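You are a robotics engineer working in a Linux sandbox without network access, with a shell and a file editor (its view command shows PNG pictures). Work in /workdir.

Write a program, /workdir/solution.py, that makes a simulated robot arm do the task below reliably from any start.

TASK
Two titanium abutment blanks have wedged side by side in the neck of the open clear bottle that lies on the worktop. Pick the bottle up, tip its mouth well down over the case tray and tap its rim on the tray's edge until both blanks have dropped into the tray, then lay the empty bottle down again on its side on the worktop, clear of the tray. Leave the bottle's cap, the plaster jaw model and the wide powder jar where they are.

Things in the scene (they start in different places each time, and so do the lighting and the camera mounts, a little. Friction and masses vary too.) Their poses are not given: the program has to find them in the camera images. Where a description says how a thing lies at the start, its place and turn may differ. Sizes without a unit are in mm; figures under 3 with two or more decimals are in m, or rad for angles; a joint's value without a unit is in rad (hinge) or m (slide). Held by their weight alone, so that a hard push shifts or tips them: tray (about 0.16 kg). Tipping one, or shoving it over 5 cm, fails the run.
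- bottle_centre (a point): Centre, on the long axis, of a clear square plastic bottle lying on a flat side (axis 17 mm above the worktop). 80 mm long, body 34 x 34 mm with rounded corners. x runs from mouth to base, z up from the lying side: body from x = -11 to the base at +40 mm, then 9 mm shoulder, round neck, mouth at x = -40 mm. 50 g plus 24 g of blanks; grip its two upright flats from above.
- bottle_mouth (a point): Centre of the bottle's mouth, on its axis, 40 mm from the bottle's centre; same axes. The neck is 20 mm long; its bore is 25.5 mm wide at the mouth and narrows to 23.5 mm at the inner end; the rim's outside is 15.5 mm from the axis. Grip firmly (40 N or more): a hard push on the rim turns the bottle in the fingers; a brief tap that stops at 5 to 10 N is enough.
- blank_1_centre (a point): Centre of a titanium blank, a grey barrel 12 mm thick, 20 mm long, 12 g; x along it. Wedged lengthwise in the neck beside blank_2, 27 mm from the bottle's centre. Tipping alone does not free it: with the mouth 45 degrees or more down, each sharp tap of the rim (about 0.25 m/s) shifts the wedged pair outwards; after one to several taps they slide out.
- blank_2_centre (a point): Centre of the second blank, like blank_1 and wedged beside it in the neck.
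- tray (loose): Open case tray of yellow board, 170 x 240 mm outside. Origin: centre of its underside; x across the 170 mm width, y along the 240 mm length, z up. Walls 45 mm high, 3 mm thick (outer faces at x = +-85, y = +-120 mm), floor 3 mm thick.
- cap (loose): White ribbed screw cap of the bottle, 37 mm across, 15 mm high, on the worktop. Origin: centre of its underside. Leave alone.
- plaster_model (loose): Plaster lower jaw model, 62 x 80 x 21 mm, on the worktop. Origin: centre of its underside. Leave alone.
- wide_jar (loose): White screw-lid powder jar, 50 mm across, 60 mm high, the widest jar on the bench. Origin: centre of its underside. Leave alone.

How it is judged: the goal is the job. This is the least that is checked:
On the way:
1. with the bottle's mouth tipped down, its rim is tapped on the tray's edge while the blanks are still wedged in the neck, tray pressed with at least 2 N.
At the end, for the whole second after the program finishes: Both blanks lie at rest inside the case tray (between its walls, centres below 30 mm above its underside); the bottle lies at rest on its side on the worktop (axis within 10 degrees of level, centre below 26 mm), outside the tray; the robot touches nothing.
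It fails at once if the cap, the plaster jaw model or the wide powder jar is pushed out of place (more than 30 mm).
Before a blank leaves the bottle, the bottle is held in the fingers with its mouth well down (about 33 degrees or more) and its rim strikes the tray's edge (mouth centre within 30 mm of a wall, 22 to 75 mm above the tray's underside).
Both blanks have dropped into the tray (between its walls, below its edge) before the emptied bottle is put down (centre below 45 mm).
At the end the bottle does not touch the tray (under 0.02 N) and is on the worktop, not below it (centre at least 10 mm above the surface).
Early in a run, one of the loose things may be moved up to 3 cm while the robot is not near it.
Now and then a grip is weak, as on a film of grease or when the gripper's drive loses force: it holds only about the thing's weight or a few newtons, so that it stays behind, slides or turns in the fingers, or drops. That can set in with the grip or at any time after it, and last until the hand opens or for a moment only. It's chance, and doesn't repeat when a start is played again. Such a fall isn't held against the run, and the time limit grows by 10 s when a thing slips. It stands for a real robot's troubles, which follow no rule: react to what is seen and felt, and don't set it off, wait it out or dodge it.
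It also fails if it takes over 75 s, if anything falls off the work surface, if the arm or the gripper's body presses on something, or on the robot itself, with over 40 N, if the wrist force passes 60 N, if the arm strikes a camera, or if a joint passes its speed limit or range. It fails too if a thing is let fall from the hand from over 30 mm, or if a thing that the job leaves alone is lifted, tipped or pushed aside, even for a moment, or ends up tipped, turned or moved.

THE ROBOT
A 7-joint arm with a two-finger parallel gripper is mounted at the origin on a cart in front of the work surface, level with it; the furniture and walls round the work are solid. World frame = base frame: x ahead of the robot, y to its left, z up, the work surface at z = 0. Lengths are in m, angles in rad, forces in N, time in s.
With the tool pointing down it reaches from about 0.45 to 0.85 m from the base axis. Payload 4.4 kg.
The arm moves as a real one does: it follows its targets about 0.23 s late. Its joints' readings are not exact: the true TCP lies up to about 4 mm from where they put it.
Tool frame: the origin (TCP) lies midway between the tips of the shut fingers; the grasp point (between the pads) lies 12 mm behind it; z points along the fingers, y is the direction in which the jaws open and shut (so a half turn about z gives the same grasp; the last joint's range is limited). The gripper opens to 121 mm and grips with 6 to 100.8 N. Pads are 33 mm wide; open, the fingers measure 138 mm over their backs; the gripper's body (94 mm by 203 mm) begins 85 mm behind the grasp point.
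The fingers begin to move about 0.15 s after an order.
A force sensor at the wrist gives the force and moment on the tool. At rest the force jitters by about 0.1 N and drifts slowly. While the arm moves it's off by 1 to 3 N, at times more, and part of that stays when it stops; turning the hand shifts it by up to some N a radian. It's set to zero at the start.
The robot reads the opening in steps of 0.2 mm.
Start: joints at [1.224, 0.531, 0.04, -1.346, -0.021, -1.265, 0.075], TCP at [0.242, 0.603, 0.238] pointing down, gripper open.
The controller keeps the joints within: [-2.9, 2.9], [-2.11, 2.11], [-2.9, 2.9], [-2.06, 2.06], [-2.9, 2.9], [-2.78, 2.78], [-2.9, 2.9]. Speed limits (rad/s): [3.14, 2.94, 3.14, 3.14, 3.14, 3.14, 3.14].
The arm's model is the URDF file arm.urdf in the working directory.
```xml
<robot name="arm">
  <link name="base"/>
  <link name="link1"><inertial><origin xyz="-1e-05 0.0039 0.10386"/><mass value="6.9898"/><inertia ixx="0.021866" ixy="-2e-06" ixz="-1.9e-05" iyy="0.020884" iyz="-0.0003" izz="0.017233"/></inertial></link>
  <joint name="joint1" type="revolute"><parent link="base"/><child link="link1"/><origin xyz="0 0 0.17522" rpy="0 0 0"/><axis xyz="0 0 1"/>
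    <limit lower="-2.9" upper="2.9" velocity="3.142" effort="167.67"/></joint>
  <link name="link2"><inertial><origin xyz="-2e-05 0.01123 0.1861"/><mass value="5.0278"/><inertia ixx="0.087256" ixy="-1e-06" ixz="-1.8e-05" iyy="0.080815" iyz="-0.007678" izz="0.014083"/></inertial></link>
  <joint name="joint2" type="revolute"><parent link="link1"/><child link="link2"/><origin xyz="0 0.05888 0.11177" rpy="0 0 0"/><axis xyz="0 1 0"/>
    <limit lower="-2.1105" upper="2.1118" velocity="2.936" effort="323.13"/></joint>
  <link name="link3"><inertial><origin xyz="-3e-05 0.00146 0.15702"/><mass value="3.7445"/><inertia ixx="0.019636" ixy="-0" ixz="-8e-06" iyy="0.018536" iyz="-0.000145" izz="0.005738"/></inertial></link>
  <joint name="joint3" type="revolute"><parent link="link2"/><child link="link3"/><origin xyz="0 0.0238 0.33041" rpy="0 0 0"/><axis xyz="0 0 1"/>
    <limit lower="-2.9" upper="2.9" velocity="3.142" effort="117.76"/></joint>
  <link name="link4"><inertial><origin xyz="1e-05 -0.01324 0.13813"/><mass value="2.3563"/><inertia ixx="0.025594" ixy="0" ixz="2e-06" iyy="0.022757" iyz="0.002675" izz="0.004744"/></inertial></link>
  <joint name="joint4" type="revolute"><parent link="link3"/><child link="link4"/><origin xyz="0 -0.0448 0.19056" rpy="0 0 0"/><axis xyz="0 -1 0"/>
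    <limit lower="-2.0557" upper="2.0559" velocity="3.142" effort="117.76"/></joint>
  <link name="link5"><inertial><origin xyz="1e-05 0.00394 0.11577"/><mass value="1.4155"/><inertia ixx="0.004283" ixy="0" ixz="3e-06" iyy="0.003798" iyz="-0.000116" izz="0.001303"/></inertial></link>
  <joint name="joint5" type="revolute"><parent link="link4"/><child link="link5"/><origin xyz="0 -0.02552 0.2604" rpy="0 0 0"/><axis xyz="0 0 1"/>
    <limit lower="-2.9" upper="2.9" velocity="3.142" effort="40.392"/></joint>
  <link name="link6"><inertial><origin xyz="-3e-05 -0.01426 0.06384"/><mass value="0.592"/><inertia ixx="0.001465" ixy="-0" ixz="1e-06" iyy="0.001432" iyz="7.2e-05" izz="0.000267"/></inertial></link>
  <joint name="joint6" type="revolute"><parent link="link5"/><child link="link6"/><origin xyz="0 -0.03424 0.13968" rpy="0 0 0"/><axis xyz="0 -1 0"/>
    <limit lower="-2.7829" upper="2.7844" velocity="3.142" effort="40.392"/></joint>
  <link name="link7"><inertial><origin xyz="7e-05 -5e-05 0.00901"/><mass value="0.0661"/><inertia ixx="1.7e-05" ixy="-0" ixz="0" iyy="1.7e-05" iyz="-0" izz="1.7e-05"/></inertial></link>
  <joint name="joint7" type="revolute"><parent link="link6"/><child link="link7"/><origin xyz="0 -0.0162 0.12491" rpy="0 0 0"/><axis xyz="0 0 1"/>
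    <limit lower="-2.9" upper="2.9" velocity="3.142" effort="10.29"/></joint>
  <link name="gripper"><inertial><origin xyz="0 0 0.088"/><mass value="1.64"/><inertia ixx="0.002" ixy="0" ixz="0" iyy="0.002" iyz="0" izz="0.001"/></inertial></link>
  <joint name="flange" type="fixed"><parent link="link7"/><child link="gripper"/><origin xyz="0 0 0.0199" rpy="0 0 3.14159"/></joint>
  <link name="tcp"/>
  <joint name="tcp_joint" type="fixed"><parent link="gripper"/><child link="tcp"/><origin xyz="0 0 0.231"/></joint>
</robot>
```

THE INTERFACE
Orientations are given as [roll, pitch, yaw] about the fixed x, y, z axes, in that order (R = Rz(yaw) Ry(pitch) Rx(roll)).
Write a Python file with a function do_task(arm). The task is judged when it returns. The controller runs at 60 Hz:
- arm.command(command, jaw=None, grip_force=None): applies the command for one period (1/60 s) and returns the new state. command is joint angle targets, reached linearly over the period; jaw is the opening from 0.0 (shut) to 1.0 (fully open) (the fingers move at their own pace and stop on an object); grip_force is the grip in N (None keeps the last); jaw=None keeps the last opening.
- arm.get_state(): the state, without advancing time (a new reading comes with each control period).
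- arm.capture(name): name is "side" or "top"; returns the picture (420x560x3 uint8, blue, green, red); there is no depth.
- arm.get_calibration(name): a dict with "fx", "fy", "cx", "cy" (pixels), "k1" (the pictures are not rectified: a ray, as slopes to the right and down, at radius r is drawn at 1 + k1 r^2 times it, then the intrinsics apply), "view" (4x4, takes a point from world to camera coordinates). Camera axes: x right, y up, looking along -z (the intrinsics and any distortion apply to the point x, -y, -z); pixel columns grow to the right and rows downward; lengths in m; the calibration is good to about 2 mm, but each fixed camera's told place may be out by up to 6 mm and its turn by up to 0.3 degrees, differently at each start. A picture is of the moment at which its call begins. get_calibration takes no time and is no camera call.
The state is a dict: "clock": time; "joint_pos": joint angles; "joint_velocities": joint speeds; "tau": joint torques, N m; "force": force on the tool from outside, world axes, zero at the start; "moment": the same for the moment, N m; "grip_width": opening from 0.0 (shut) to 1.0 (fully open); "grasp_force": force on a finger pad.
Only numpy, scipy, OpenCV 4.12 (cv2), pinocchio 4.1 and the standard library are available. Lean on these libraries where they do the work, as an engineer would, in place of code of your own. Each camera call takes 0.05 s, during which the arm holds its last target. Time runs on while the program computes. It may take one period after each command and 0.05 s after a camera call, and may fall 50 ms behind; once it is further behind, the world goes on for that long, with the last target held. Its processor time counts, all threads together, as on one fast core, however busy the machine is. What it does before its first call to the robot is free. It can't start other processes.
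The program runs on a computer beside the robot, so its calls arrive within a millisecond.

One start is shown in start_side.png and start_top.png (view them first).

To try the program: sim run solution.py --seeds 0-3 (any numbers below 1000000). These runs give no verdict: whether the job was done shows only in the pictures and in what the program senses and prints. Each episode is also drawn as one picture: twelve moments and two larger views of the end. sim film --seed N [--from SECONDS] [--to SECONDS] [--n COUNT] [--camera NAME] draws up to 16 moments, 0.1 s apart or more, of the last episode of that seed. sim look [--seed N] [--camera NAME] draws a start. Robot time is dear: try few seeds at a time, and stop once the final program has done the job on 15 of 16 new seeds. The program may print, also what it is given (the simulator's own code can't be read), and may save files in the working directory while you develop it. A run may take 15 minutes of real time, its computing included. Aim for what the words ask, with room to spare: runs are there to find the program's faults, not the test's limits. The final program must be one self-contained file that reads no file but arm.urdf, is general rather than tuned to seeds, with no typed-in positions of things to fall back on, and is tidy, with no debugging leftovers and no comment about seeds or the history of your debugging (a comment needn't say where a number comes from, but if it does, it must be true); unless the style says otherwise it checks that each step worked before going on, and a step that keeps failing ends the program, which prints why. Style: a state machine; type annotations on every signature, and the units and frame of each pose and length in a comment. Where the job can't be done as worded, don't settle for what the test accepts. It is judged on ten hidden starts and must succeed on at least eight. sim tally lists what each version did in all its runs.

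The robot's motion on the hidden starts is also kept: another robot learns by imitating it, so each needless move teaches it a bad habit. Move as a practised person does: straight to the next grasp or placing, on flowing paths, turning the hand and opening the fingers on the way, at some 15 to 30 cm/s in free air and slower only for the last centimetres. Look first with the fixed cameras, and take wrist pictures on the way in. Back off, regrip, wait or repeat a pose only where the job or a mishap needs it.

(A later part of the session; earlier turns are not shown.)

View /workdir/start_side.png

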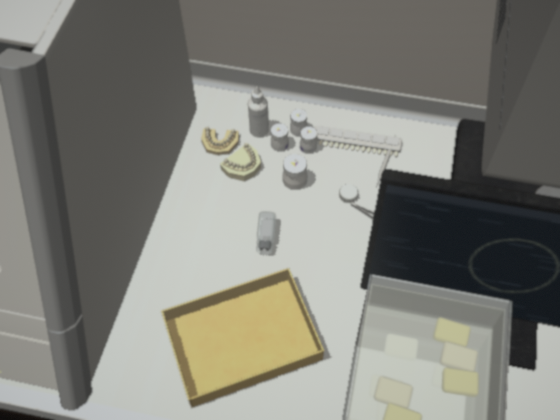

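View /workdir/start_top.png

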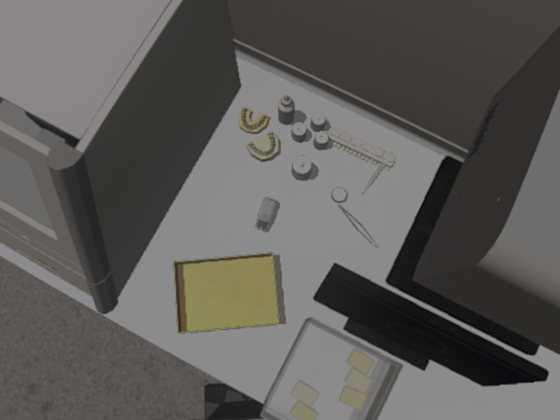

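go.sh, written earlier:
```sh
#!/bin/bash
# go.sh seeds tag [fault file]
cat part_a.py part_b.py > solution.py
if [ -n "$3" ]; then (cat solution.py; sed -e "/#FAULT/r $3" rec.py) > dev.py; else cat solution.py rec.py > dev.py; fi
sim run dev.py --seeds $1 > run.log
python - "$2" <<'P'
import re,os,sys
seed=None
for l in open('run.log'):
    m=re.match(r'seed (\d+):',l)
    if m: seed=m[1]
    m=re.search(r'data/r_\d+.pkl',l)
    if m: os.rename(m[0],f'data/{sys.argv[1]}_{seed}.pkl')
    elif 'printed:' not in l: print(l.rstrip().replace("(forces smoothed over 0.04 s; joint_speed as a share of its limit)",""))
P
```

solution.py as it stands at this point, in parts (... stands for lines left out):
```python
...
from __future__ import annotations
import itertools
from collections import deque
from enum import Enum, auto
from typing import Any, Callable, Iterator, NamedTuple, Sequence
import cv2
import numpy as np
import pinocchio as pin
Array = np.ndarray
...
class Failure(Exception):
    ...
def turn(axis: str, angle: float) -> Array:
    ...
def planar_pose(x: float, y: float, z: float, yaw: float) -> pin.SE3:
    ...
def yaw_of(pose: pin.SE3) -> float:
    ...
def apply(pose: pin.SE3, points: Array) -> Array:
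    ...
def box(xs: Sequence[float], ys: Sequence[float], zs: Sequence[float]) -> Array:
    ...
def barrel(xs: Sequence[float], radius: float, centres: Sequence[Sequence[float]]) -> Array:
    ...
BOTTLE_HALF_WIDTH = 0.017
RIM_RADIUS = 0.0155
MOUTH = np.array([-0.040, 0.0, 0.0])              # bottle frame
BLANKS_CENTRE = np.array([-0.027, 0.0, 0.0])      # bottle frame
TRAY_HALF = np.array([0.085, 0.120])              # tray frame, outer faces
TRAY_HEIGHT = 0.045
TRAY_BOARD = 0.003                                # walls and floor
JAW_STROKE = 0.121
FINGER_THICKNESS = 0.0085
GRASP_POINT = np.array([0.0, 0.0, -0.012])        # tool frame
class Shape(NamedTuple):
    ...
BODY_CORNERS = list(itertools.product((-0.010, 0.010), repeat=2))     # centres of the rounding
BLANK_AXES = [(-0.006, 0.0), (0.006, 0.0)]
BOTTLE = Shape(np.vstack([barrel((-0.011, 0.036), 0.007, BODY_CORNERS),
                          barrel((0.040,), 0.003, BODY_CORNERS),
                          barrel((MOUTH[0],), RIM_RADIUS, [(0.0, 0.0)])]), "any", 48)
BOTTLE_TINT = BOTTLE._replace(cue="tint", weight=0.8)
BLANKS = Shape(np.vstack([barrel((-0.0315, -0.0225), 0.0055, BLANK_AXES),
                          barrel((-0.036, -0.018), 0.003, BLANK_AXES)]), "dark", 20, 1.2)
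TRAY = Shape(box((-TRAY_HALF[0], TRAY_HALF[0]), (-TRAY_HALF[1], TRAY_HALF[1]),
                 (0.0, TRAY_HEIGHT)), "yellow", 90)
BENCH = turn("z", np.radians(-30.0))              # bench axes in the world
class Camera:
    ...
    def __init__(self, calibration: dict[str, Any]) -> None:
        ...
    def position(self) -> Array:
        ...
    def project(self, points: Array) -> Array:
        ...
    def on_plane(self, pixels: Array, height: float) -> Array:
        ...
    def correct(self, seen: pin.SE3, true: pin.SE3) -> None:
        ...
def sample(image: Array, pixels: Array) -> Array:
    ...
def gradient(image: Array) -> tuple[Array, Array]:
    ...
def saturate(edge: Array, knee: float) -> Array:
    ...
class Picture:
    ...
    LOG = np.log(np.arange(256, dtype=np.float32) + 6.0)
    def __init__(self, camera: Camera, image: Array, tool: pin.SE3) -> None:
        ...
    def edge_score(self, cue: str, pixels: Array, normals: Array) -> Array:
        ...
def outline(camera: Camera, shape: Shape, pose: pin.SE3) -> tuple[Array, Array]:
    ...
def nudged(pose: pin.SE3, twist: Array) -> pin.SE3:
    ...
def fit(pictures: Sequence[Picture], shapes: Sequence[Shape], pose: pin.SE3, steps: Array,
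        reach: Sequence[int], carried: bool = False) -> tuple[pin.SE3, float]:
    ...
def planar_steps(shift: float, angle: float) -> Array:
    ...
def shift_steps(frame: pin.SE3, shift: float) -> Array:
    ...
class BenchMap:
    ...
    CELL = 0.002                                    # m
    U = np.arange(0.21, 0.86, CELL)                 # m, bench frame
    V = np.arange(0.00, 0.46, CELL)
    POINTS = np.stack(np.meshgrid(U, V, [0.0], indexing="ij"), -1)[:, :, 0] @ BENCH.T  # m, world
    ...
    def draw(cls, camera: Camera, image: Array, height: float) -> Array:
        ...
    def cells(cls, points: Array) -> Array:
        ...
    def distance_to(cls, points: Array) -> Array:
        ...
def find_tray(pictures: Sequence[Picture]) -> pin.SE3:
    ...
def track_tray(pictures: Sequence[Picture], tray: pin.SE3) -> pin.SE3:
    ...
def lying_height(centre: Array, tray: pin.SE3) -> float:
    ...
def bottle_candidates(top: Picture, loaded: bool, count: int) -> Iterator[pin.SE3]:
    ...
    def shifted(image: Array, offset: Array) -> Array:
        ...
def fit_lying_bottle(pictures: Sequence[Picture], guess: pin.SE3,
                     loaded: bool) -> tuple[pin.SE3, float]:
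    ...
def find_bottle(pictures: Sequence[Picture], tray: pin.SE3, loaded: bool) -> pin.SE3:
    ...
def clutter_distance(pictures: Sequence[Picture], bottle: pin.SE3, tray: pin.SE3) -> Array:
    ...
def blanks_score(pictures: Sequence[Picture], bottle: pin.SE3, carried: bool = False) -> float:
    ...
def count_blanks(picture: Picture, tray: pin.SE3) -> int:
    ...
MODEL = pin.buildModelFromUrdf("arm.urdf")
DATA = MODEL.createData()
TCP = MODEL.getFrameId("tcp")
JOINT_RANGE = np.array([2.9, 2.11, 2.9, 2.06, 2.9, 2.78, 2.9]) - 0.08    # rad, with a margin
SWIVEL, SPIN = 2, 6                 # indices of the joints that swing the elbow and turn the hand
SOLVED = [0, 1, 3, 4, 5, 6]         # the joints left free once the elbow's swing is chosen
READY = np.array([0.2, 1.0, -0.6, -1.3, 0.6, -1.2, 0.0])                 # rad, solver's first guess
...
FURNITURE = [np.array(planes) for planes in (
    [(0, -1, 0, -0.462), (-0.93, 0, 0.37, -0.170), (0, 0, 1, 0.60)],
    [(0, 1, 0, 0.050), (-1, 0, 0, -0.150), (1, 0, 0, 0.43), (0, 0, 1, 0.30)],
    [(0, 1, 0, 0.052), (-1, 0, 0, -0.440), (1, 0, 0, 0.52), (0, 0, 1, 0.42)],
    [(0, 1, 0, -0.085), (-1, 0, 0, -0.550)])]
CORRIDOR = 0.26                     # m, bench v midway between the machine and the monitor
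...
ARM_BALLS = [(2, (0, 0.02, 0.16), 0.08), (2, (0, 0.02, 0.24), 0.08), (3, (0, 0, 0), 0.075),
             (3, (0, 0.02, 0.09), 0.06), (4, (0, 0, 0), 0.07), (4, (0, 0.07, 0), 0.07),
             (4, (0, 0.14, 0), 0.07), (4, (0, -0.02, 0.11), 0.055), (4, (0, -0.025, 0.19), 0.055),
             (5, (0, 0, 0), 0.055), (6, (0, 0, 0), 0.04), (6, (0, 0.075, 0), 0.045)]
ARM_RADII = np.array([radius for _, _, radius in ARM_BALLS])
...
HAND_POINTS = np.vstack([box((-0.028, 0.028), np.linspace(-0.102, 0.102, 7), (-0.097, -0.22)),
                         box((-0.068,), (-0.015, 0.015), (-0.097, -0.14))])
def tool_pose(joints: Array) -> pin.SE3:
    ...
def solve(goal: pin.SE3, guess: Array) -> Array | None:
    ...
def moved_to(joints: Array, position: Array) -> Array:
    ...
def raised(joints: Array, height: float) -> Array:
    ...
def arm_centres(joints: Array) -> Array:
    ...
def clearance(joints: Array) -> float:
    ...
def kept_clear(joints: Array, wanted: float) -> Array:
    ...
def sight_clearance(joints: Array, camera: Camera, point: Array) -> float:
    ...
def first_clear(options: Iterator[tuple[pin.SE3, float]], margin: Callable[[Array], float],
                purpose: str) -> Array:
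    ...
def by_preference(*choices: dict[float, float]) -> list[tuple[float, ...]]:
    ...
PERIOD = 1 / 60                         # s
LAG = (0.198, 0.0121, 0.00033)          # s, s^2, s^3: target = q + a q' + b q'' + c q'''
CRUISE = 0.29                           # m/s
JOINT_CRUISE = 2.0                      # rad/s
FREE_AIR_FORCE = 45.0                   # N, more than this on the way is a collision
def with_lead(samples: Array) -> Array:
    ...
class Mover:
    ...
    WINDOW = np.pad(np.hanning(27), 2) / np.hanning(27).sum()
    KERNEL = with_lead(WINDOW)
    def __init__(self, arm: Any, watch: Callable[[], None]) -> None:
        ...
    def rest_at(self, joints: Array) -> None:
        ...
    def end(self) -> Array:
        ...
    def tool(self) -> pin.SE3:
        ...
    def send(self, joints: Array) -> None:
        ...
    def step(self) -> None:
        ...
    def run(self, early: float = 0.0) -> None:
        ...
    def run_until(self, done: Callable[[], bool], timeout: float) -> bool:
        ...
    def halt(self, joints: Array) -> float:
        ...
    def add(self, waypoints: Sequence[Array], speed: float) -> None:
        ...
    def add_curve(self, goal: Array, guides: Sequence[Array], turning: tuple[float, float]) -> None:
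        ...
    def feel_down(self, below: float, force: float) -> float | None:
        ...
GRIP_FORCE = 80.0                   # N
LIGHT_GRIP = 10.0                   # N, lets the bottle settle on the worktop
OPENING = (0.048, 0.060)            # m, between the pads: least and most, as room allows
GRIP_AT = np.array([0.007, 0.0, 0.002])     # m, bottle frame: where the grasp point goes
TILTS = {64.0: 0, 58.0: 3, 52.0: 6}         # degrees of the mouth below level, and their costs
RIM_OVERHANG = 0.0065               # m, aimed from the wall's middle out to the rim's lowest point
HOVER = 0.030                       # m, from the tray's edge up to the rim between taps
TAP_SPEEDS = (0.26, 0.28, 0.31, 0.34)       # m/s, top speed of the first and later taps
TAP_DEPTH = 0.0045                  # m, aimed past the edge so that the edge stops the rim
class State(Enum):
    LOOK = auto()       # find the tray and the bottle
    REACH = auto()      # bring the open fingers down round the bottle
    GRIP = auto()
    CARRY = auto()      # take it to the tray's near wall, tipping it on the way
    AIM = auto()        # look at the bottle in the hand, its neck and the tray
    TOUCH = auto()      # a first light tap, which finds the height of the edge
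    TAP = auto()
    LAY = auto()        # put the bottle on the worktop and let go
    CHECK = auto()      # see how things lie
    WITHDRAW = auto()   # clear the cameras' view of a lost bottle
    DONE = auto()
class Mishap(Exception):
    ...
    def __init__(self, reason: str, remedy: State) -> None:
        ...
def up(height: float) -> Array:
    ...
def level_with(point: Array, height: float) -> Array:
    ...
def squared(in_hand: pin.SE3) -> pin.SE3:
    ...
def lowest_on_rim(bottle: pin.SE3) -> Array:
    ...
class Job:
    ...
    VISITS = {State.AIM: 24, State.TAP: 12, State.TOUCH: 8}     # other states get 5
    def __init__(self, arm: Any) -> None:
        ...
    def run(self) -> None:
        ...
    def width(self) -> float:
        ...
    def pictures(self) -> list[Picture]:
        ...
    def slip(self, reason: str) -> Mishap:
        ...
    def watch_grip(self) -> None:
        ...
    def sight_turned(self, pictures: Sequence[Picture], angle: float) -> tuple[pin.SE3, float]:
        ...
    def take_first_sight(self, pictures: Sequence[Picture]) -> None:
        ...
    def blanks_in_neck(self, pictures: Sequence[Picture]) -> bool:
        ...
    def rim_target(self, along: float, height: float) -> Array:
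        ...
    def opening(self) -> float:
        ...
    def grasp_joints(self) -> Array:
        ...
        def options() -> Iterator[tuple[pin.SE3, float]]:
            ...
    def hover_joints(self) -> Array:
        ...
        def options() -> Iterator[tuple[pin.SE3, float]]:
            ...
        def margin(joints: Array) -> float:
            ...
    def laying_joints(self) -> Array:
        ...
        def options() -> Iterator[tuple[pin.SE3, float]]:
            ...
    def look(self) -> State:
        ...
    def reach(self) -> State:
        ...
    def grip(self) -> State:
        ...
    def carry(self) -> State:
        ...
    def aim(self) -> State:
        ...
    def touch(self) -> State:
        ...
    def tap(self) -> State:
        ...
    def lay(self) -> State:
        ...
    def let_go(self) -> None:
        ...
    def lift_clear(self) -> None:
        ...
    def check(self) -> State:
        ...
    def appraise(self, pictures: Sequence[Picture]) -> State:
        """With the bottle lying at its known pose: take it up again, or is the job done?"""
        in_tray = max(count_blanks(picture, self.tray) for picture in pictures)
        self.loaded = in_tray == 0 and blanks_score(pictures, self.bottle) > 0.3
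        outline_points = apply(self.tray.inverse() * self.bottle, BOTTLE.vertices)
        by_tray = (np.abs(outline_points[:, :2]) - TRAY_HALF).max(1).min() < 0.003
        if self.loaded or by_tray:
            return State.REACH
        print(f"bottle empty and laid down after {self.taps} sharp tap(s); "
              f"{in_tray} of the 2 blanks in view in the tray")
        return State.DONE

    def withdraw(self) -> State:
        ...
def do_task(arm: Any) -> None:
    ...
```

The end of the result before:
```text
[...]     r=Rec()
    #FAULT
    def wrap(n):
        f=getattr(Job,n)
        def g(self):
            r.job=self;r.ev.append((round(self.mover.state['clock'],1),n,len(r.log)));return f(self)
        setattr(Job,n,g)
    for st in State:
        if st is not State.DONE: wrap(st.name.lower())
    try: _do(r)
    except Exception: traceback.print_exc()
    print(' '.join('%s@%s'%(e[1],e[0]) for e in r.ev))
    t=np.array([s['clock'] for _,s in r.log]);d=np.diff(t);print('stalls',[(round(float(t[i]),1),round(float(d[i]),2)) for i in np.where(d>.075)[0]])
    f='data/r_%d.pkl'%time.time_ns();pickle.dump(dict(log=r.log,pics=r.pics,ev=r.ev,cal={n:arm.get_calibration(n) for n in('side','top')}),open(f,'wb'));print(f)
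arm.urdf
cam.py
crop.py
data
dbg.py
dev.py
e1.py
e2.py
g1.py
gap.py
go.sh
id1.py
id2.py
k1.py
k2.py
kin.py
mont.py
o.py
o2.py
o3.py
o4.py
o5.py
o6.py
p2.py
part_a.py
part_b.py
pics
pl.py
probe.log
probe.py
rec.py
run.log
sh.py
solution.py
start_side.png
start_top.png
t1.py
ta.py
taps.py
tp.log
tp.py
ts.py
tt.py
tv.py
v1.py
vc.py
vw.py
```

```bash
cd /workdir && python - <<'P'
s=open('part_b.py').read()
s=s.replace("""        in_tray = max(count_blanks(picture, self.tray) for picture in pictures)
        self.loaded = in_tray == 0 and blanks_score(pictures, self.bottle) > 0.3
""","""        in_tray = min(max(count_blanks(picture, self.tray) for picture in pictures), 2)
        self.loaded = in_tray < 2 and blanks_score(pictures, self.bottle) > 0.33
""")
open('part_b.py','w').write(s)
P
./go.sh 8-11 f; cat vc.py
```

```text
seed 8: ran (13.56 s, 0.23 s of it while the program computed)
  peaks : {'wrist_N': 16.37, 'joint_speed': 0.64}
    first 0.51 turned 0.49 shift 7.0
    touch -3.8 7.841010559566282
    neck 0.62 of 0.64
    off 0.1
    neck 0.63 of 0.64
    off 0.3
    neck 0.10 of 0.64
    elsewhere 0.27
    lay 0.4
    check 0.36 [ 4.8  5.1 -0. ] blanks -0.26
    bottle empty and laid down after 2 sharp tap(s); 2 of the 2 blanks in view in the tray
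    look@0.0 reach@0.1 grip@4.4 carry@4.8 aim@6.7 touch@6.8 aim@7.7 tap@7.8 aim@8.5 tap@8.6 aim@9.3 lay@9.3 check@12.1
    stalls [(0.1, 0.29)]
seed 9: ran (13.36 s, 0.24 s of it while the program computed)
  peaks : {'wrist_N': 14.04, 'joint_speed': 0.64}
    first 0.50 turned 0.47 shift 6.5
    touch -7.0 7.906243445242351
    neck 0.60 of 0.61
    off 0.3
    neck -0.09 of 0.61
    elsewhere 0.36
    lay 0.3
    check 0.35 [ 0.8 -4.8  0. ] blanks 0.08
    bottle empty and laid down after 1 sharp tap(s); 2 of the 2 blanks in view in the tray
    look@0.0 reach@0.1 grip@4.4 carry@4.7 aim@7.1 touch@7.2 aim@8.3 tap@8.4 aim@9.1 lay@9.2 check@11.9
    stalls [(0.1, 0.31)]
seed 10: ran (12.94 s, 0.24 s of it while the program computed)
  peaks : {'wrist_N': 16.8, 'joint_speed': 0.64}
    first 0.45 turned 0.41 shift 11.3
    touch -2.1 8.34303624151431
    neck 0.54 of 0.53
    off 0.9
    neck 0.10 of 0.53
    elsewhere 0.25
    lay 0.3
    check 0.39 [ 6.6 -7.2 -0. ] blanks 0.01
    bottle empty and laid down after 1 sharp tap(s); 2 of the 2 blanks in view in the tray
    look@0.0 reach@0.1 grip@4.4 carry@4.8 aim@6.7 touch@6.8 aim@7.9 tap@8.0 aim@8.7 lay@8.8 check@11.5
    stalls [(0.1, 0.31)]
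seed 11: ran (13.09 s, 0.24 s of it while the program computed)
  peaks : {'wrist_N': 16.96, 'joint_speed': 0.64}
    first 0.49 turned 0.45 shift 4.7
    touch -5.0 8.948547622885258
    neck 0.64 of 0.63
    off 0.3
    neck -0.14 of 0.63
    elsewhere 0.16
    lay 0.4
    check 0.41 [ 3.8 -0.5 -0. ] blanks 0.14
    bottle empty and laid down after 1 sharp tap(s); 2 of the 2 blanks in view in the tray
    look@0.0 reach@0.1 grip@4.6 carry@4.9 aim@6.9 touch@7.0 aim@8.0 tap@8.1 aim@8.8 lay@8.9 check@11.7
    stalls [(0.1, 0.31)]
seed 8 drawn, picture: /workdir/pics/film_97_8.png
seed 9 drawn, picture: /workdir/pics/film_97_9.png
seed 10 drawn, picture: /workdir/pics/film_97_10.png
seed 11 drawn, picture: /workdir/pics/film_97_11.png
4 run
import sys
A=sys.argv[1:];__name__='x';exec(open('vw.py').read())
o=[]
for f in A:
    r=load(f)
    for p in r['pics'][-2:]:
        t=pin.SE3(p['tray']);im=crop(p,[],k=1.4,S=230,at=t.act(np.array([.06,0,0])));cv2.putText(im,f,(3,15),0,.5,(0,255,0));o.append(im)
grid([o[i:i+6] for i in range(0,len(o),6)])
```

View /workdir/pics/film_97_10.png

```bash
cd /workdir && python vc.py f_8 f_9 f_10 f_11; cat vw.py
```

View /workdir/pics/o.png

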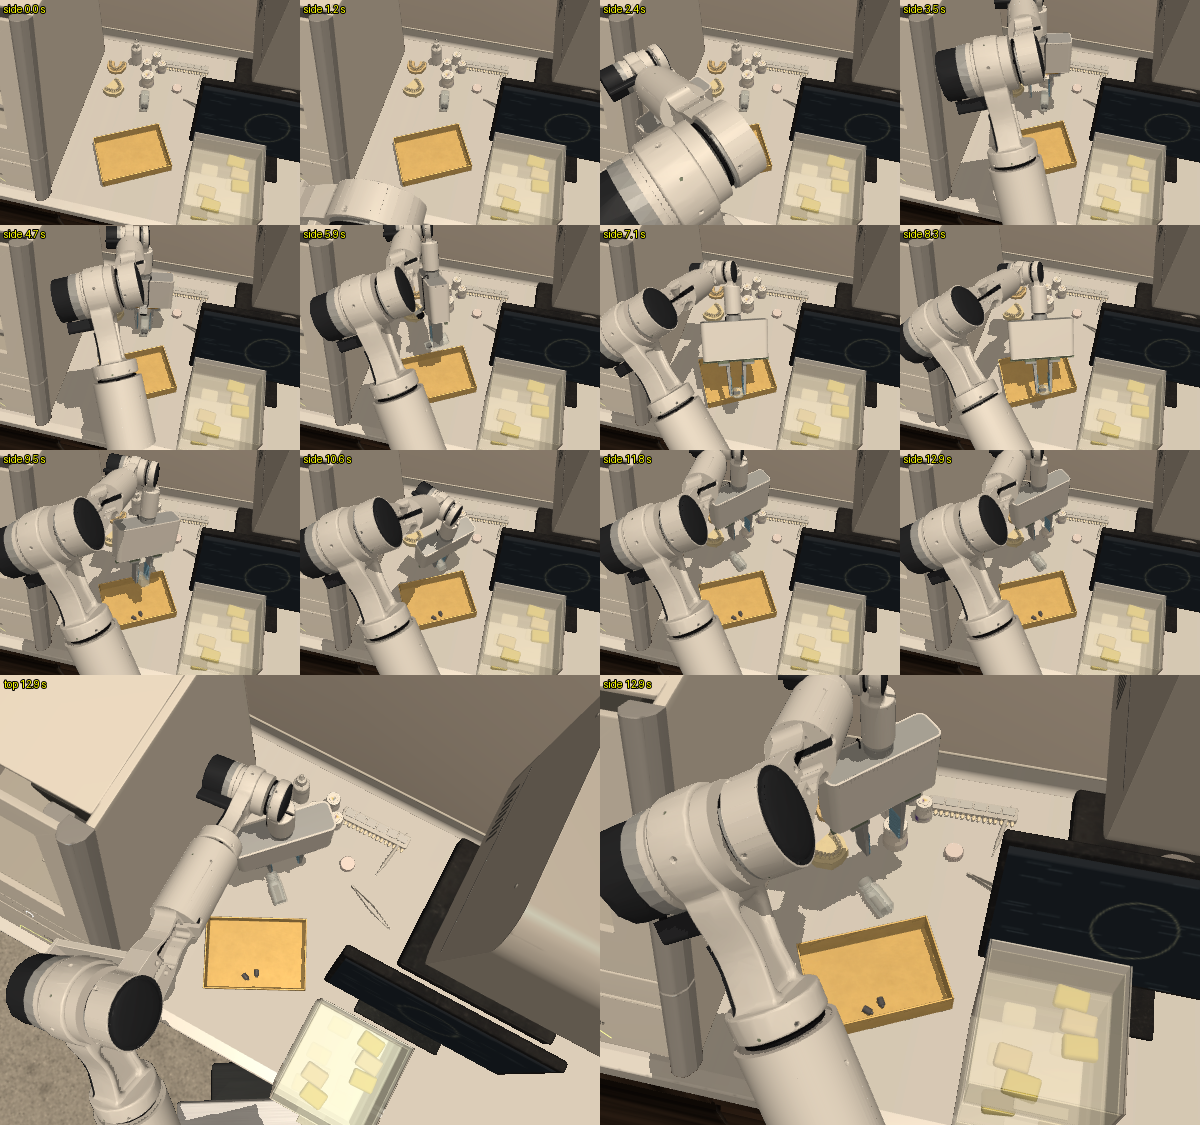

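```text
# vw.py files... : crops round the hand for the recorded pictures
import sys,pickle
exec(open('solution.py').read())
def load(f):
    r=pickle.load(open(f'data/{f}.pkl','rb'))
    for p in r['pics']:
        c=Camera(r['cal'][p['name']]);c.view=p['view'];p['cam']=c;p['tool']=tool_pose(p['state']['joint_pos'])
    return r
def crop(p,shapes=(),k=4,S=70,at=None):
    c=p['cam'].project(p['tool'].translation if at is None else at)-S/2
    im=cv2.warpAffine(p['im'],np.array([[k,0,-c[0]*k],[0,k,-c[1]*k]]),(int(S*k),int(S*k)),flags=cv2.INTER_CUBIC);im=cv2.convertScaleAbs(im,alpha=1.6 if p['name']=='top' else 1.2)
    for sh,pose in shapes:
        for u in ((p['cam'].project(outline(p['cam'],sh,pose)[0])-c)*k).round().astype(int):
            if 0<=u.min() and u.max()<S*k: im[u[1],u[0]]=(0,0,255)
    return im
def grid(rows,name='pics/o.png'):
    n=max(map(len,rows));cv2.imwrite(name,np.vstack([np.hstack(r+[r[0]*0]*(n-len(r))) for r in rows]))
if __name__=='__main__':
    rows=[]
    for f in sys.argv[2:]:
        r=load(f);row=[]
        for p in r['pics']:
            if p['step'] not in sys.argv[1].split(','): continue
            b=p['tool']*pin.SE3(p['in_hand']) if p['step']=='aim' else pin.SE3(p['bottle'])
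            im=crop(p,[(BOTTLE,b),(TRAY,pin.SE3(p['tray']))]);cv2.putText(im,'%s %s %.1f'%(f,p['step'],p['state']['clock']),(3,15),0,.5,(0,255,0));row.append(im)
        rows+=[row[i:i+6] for i in range(0,len(row),6)]
    grid(rows)
```

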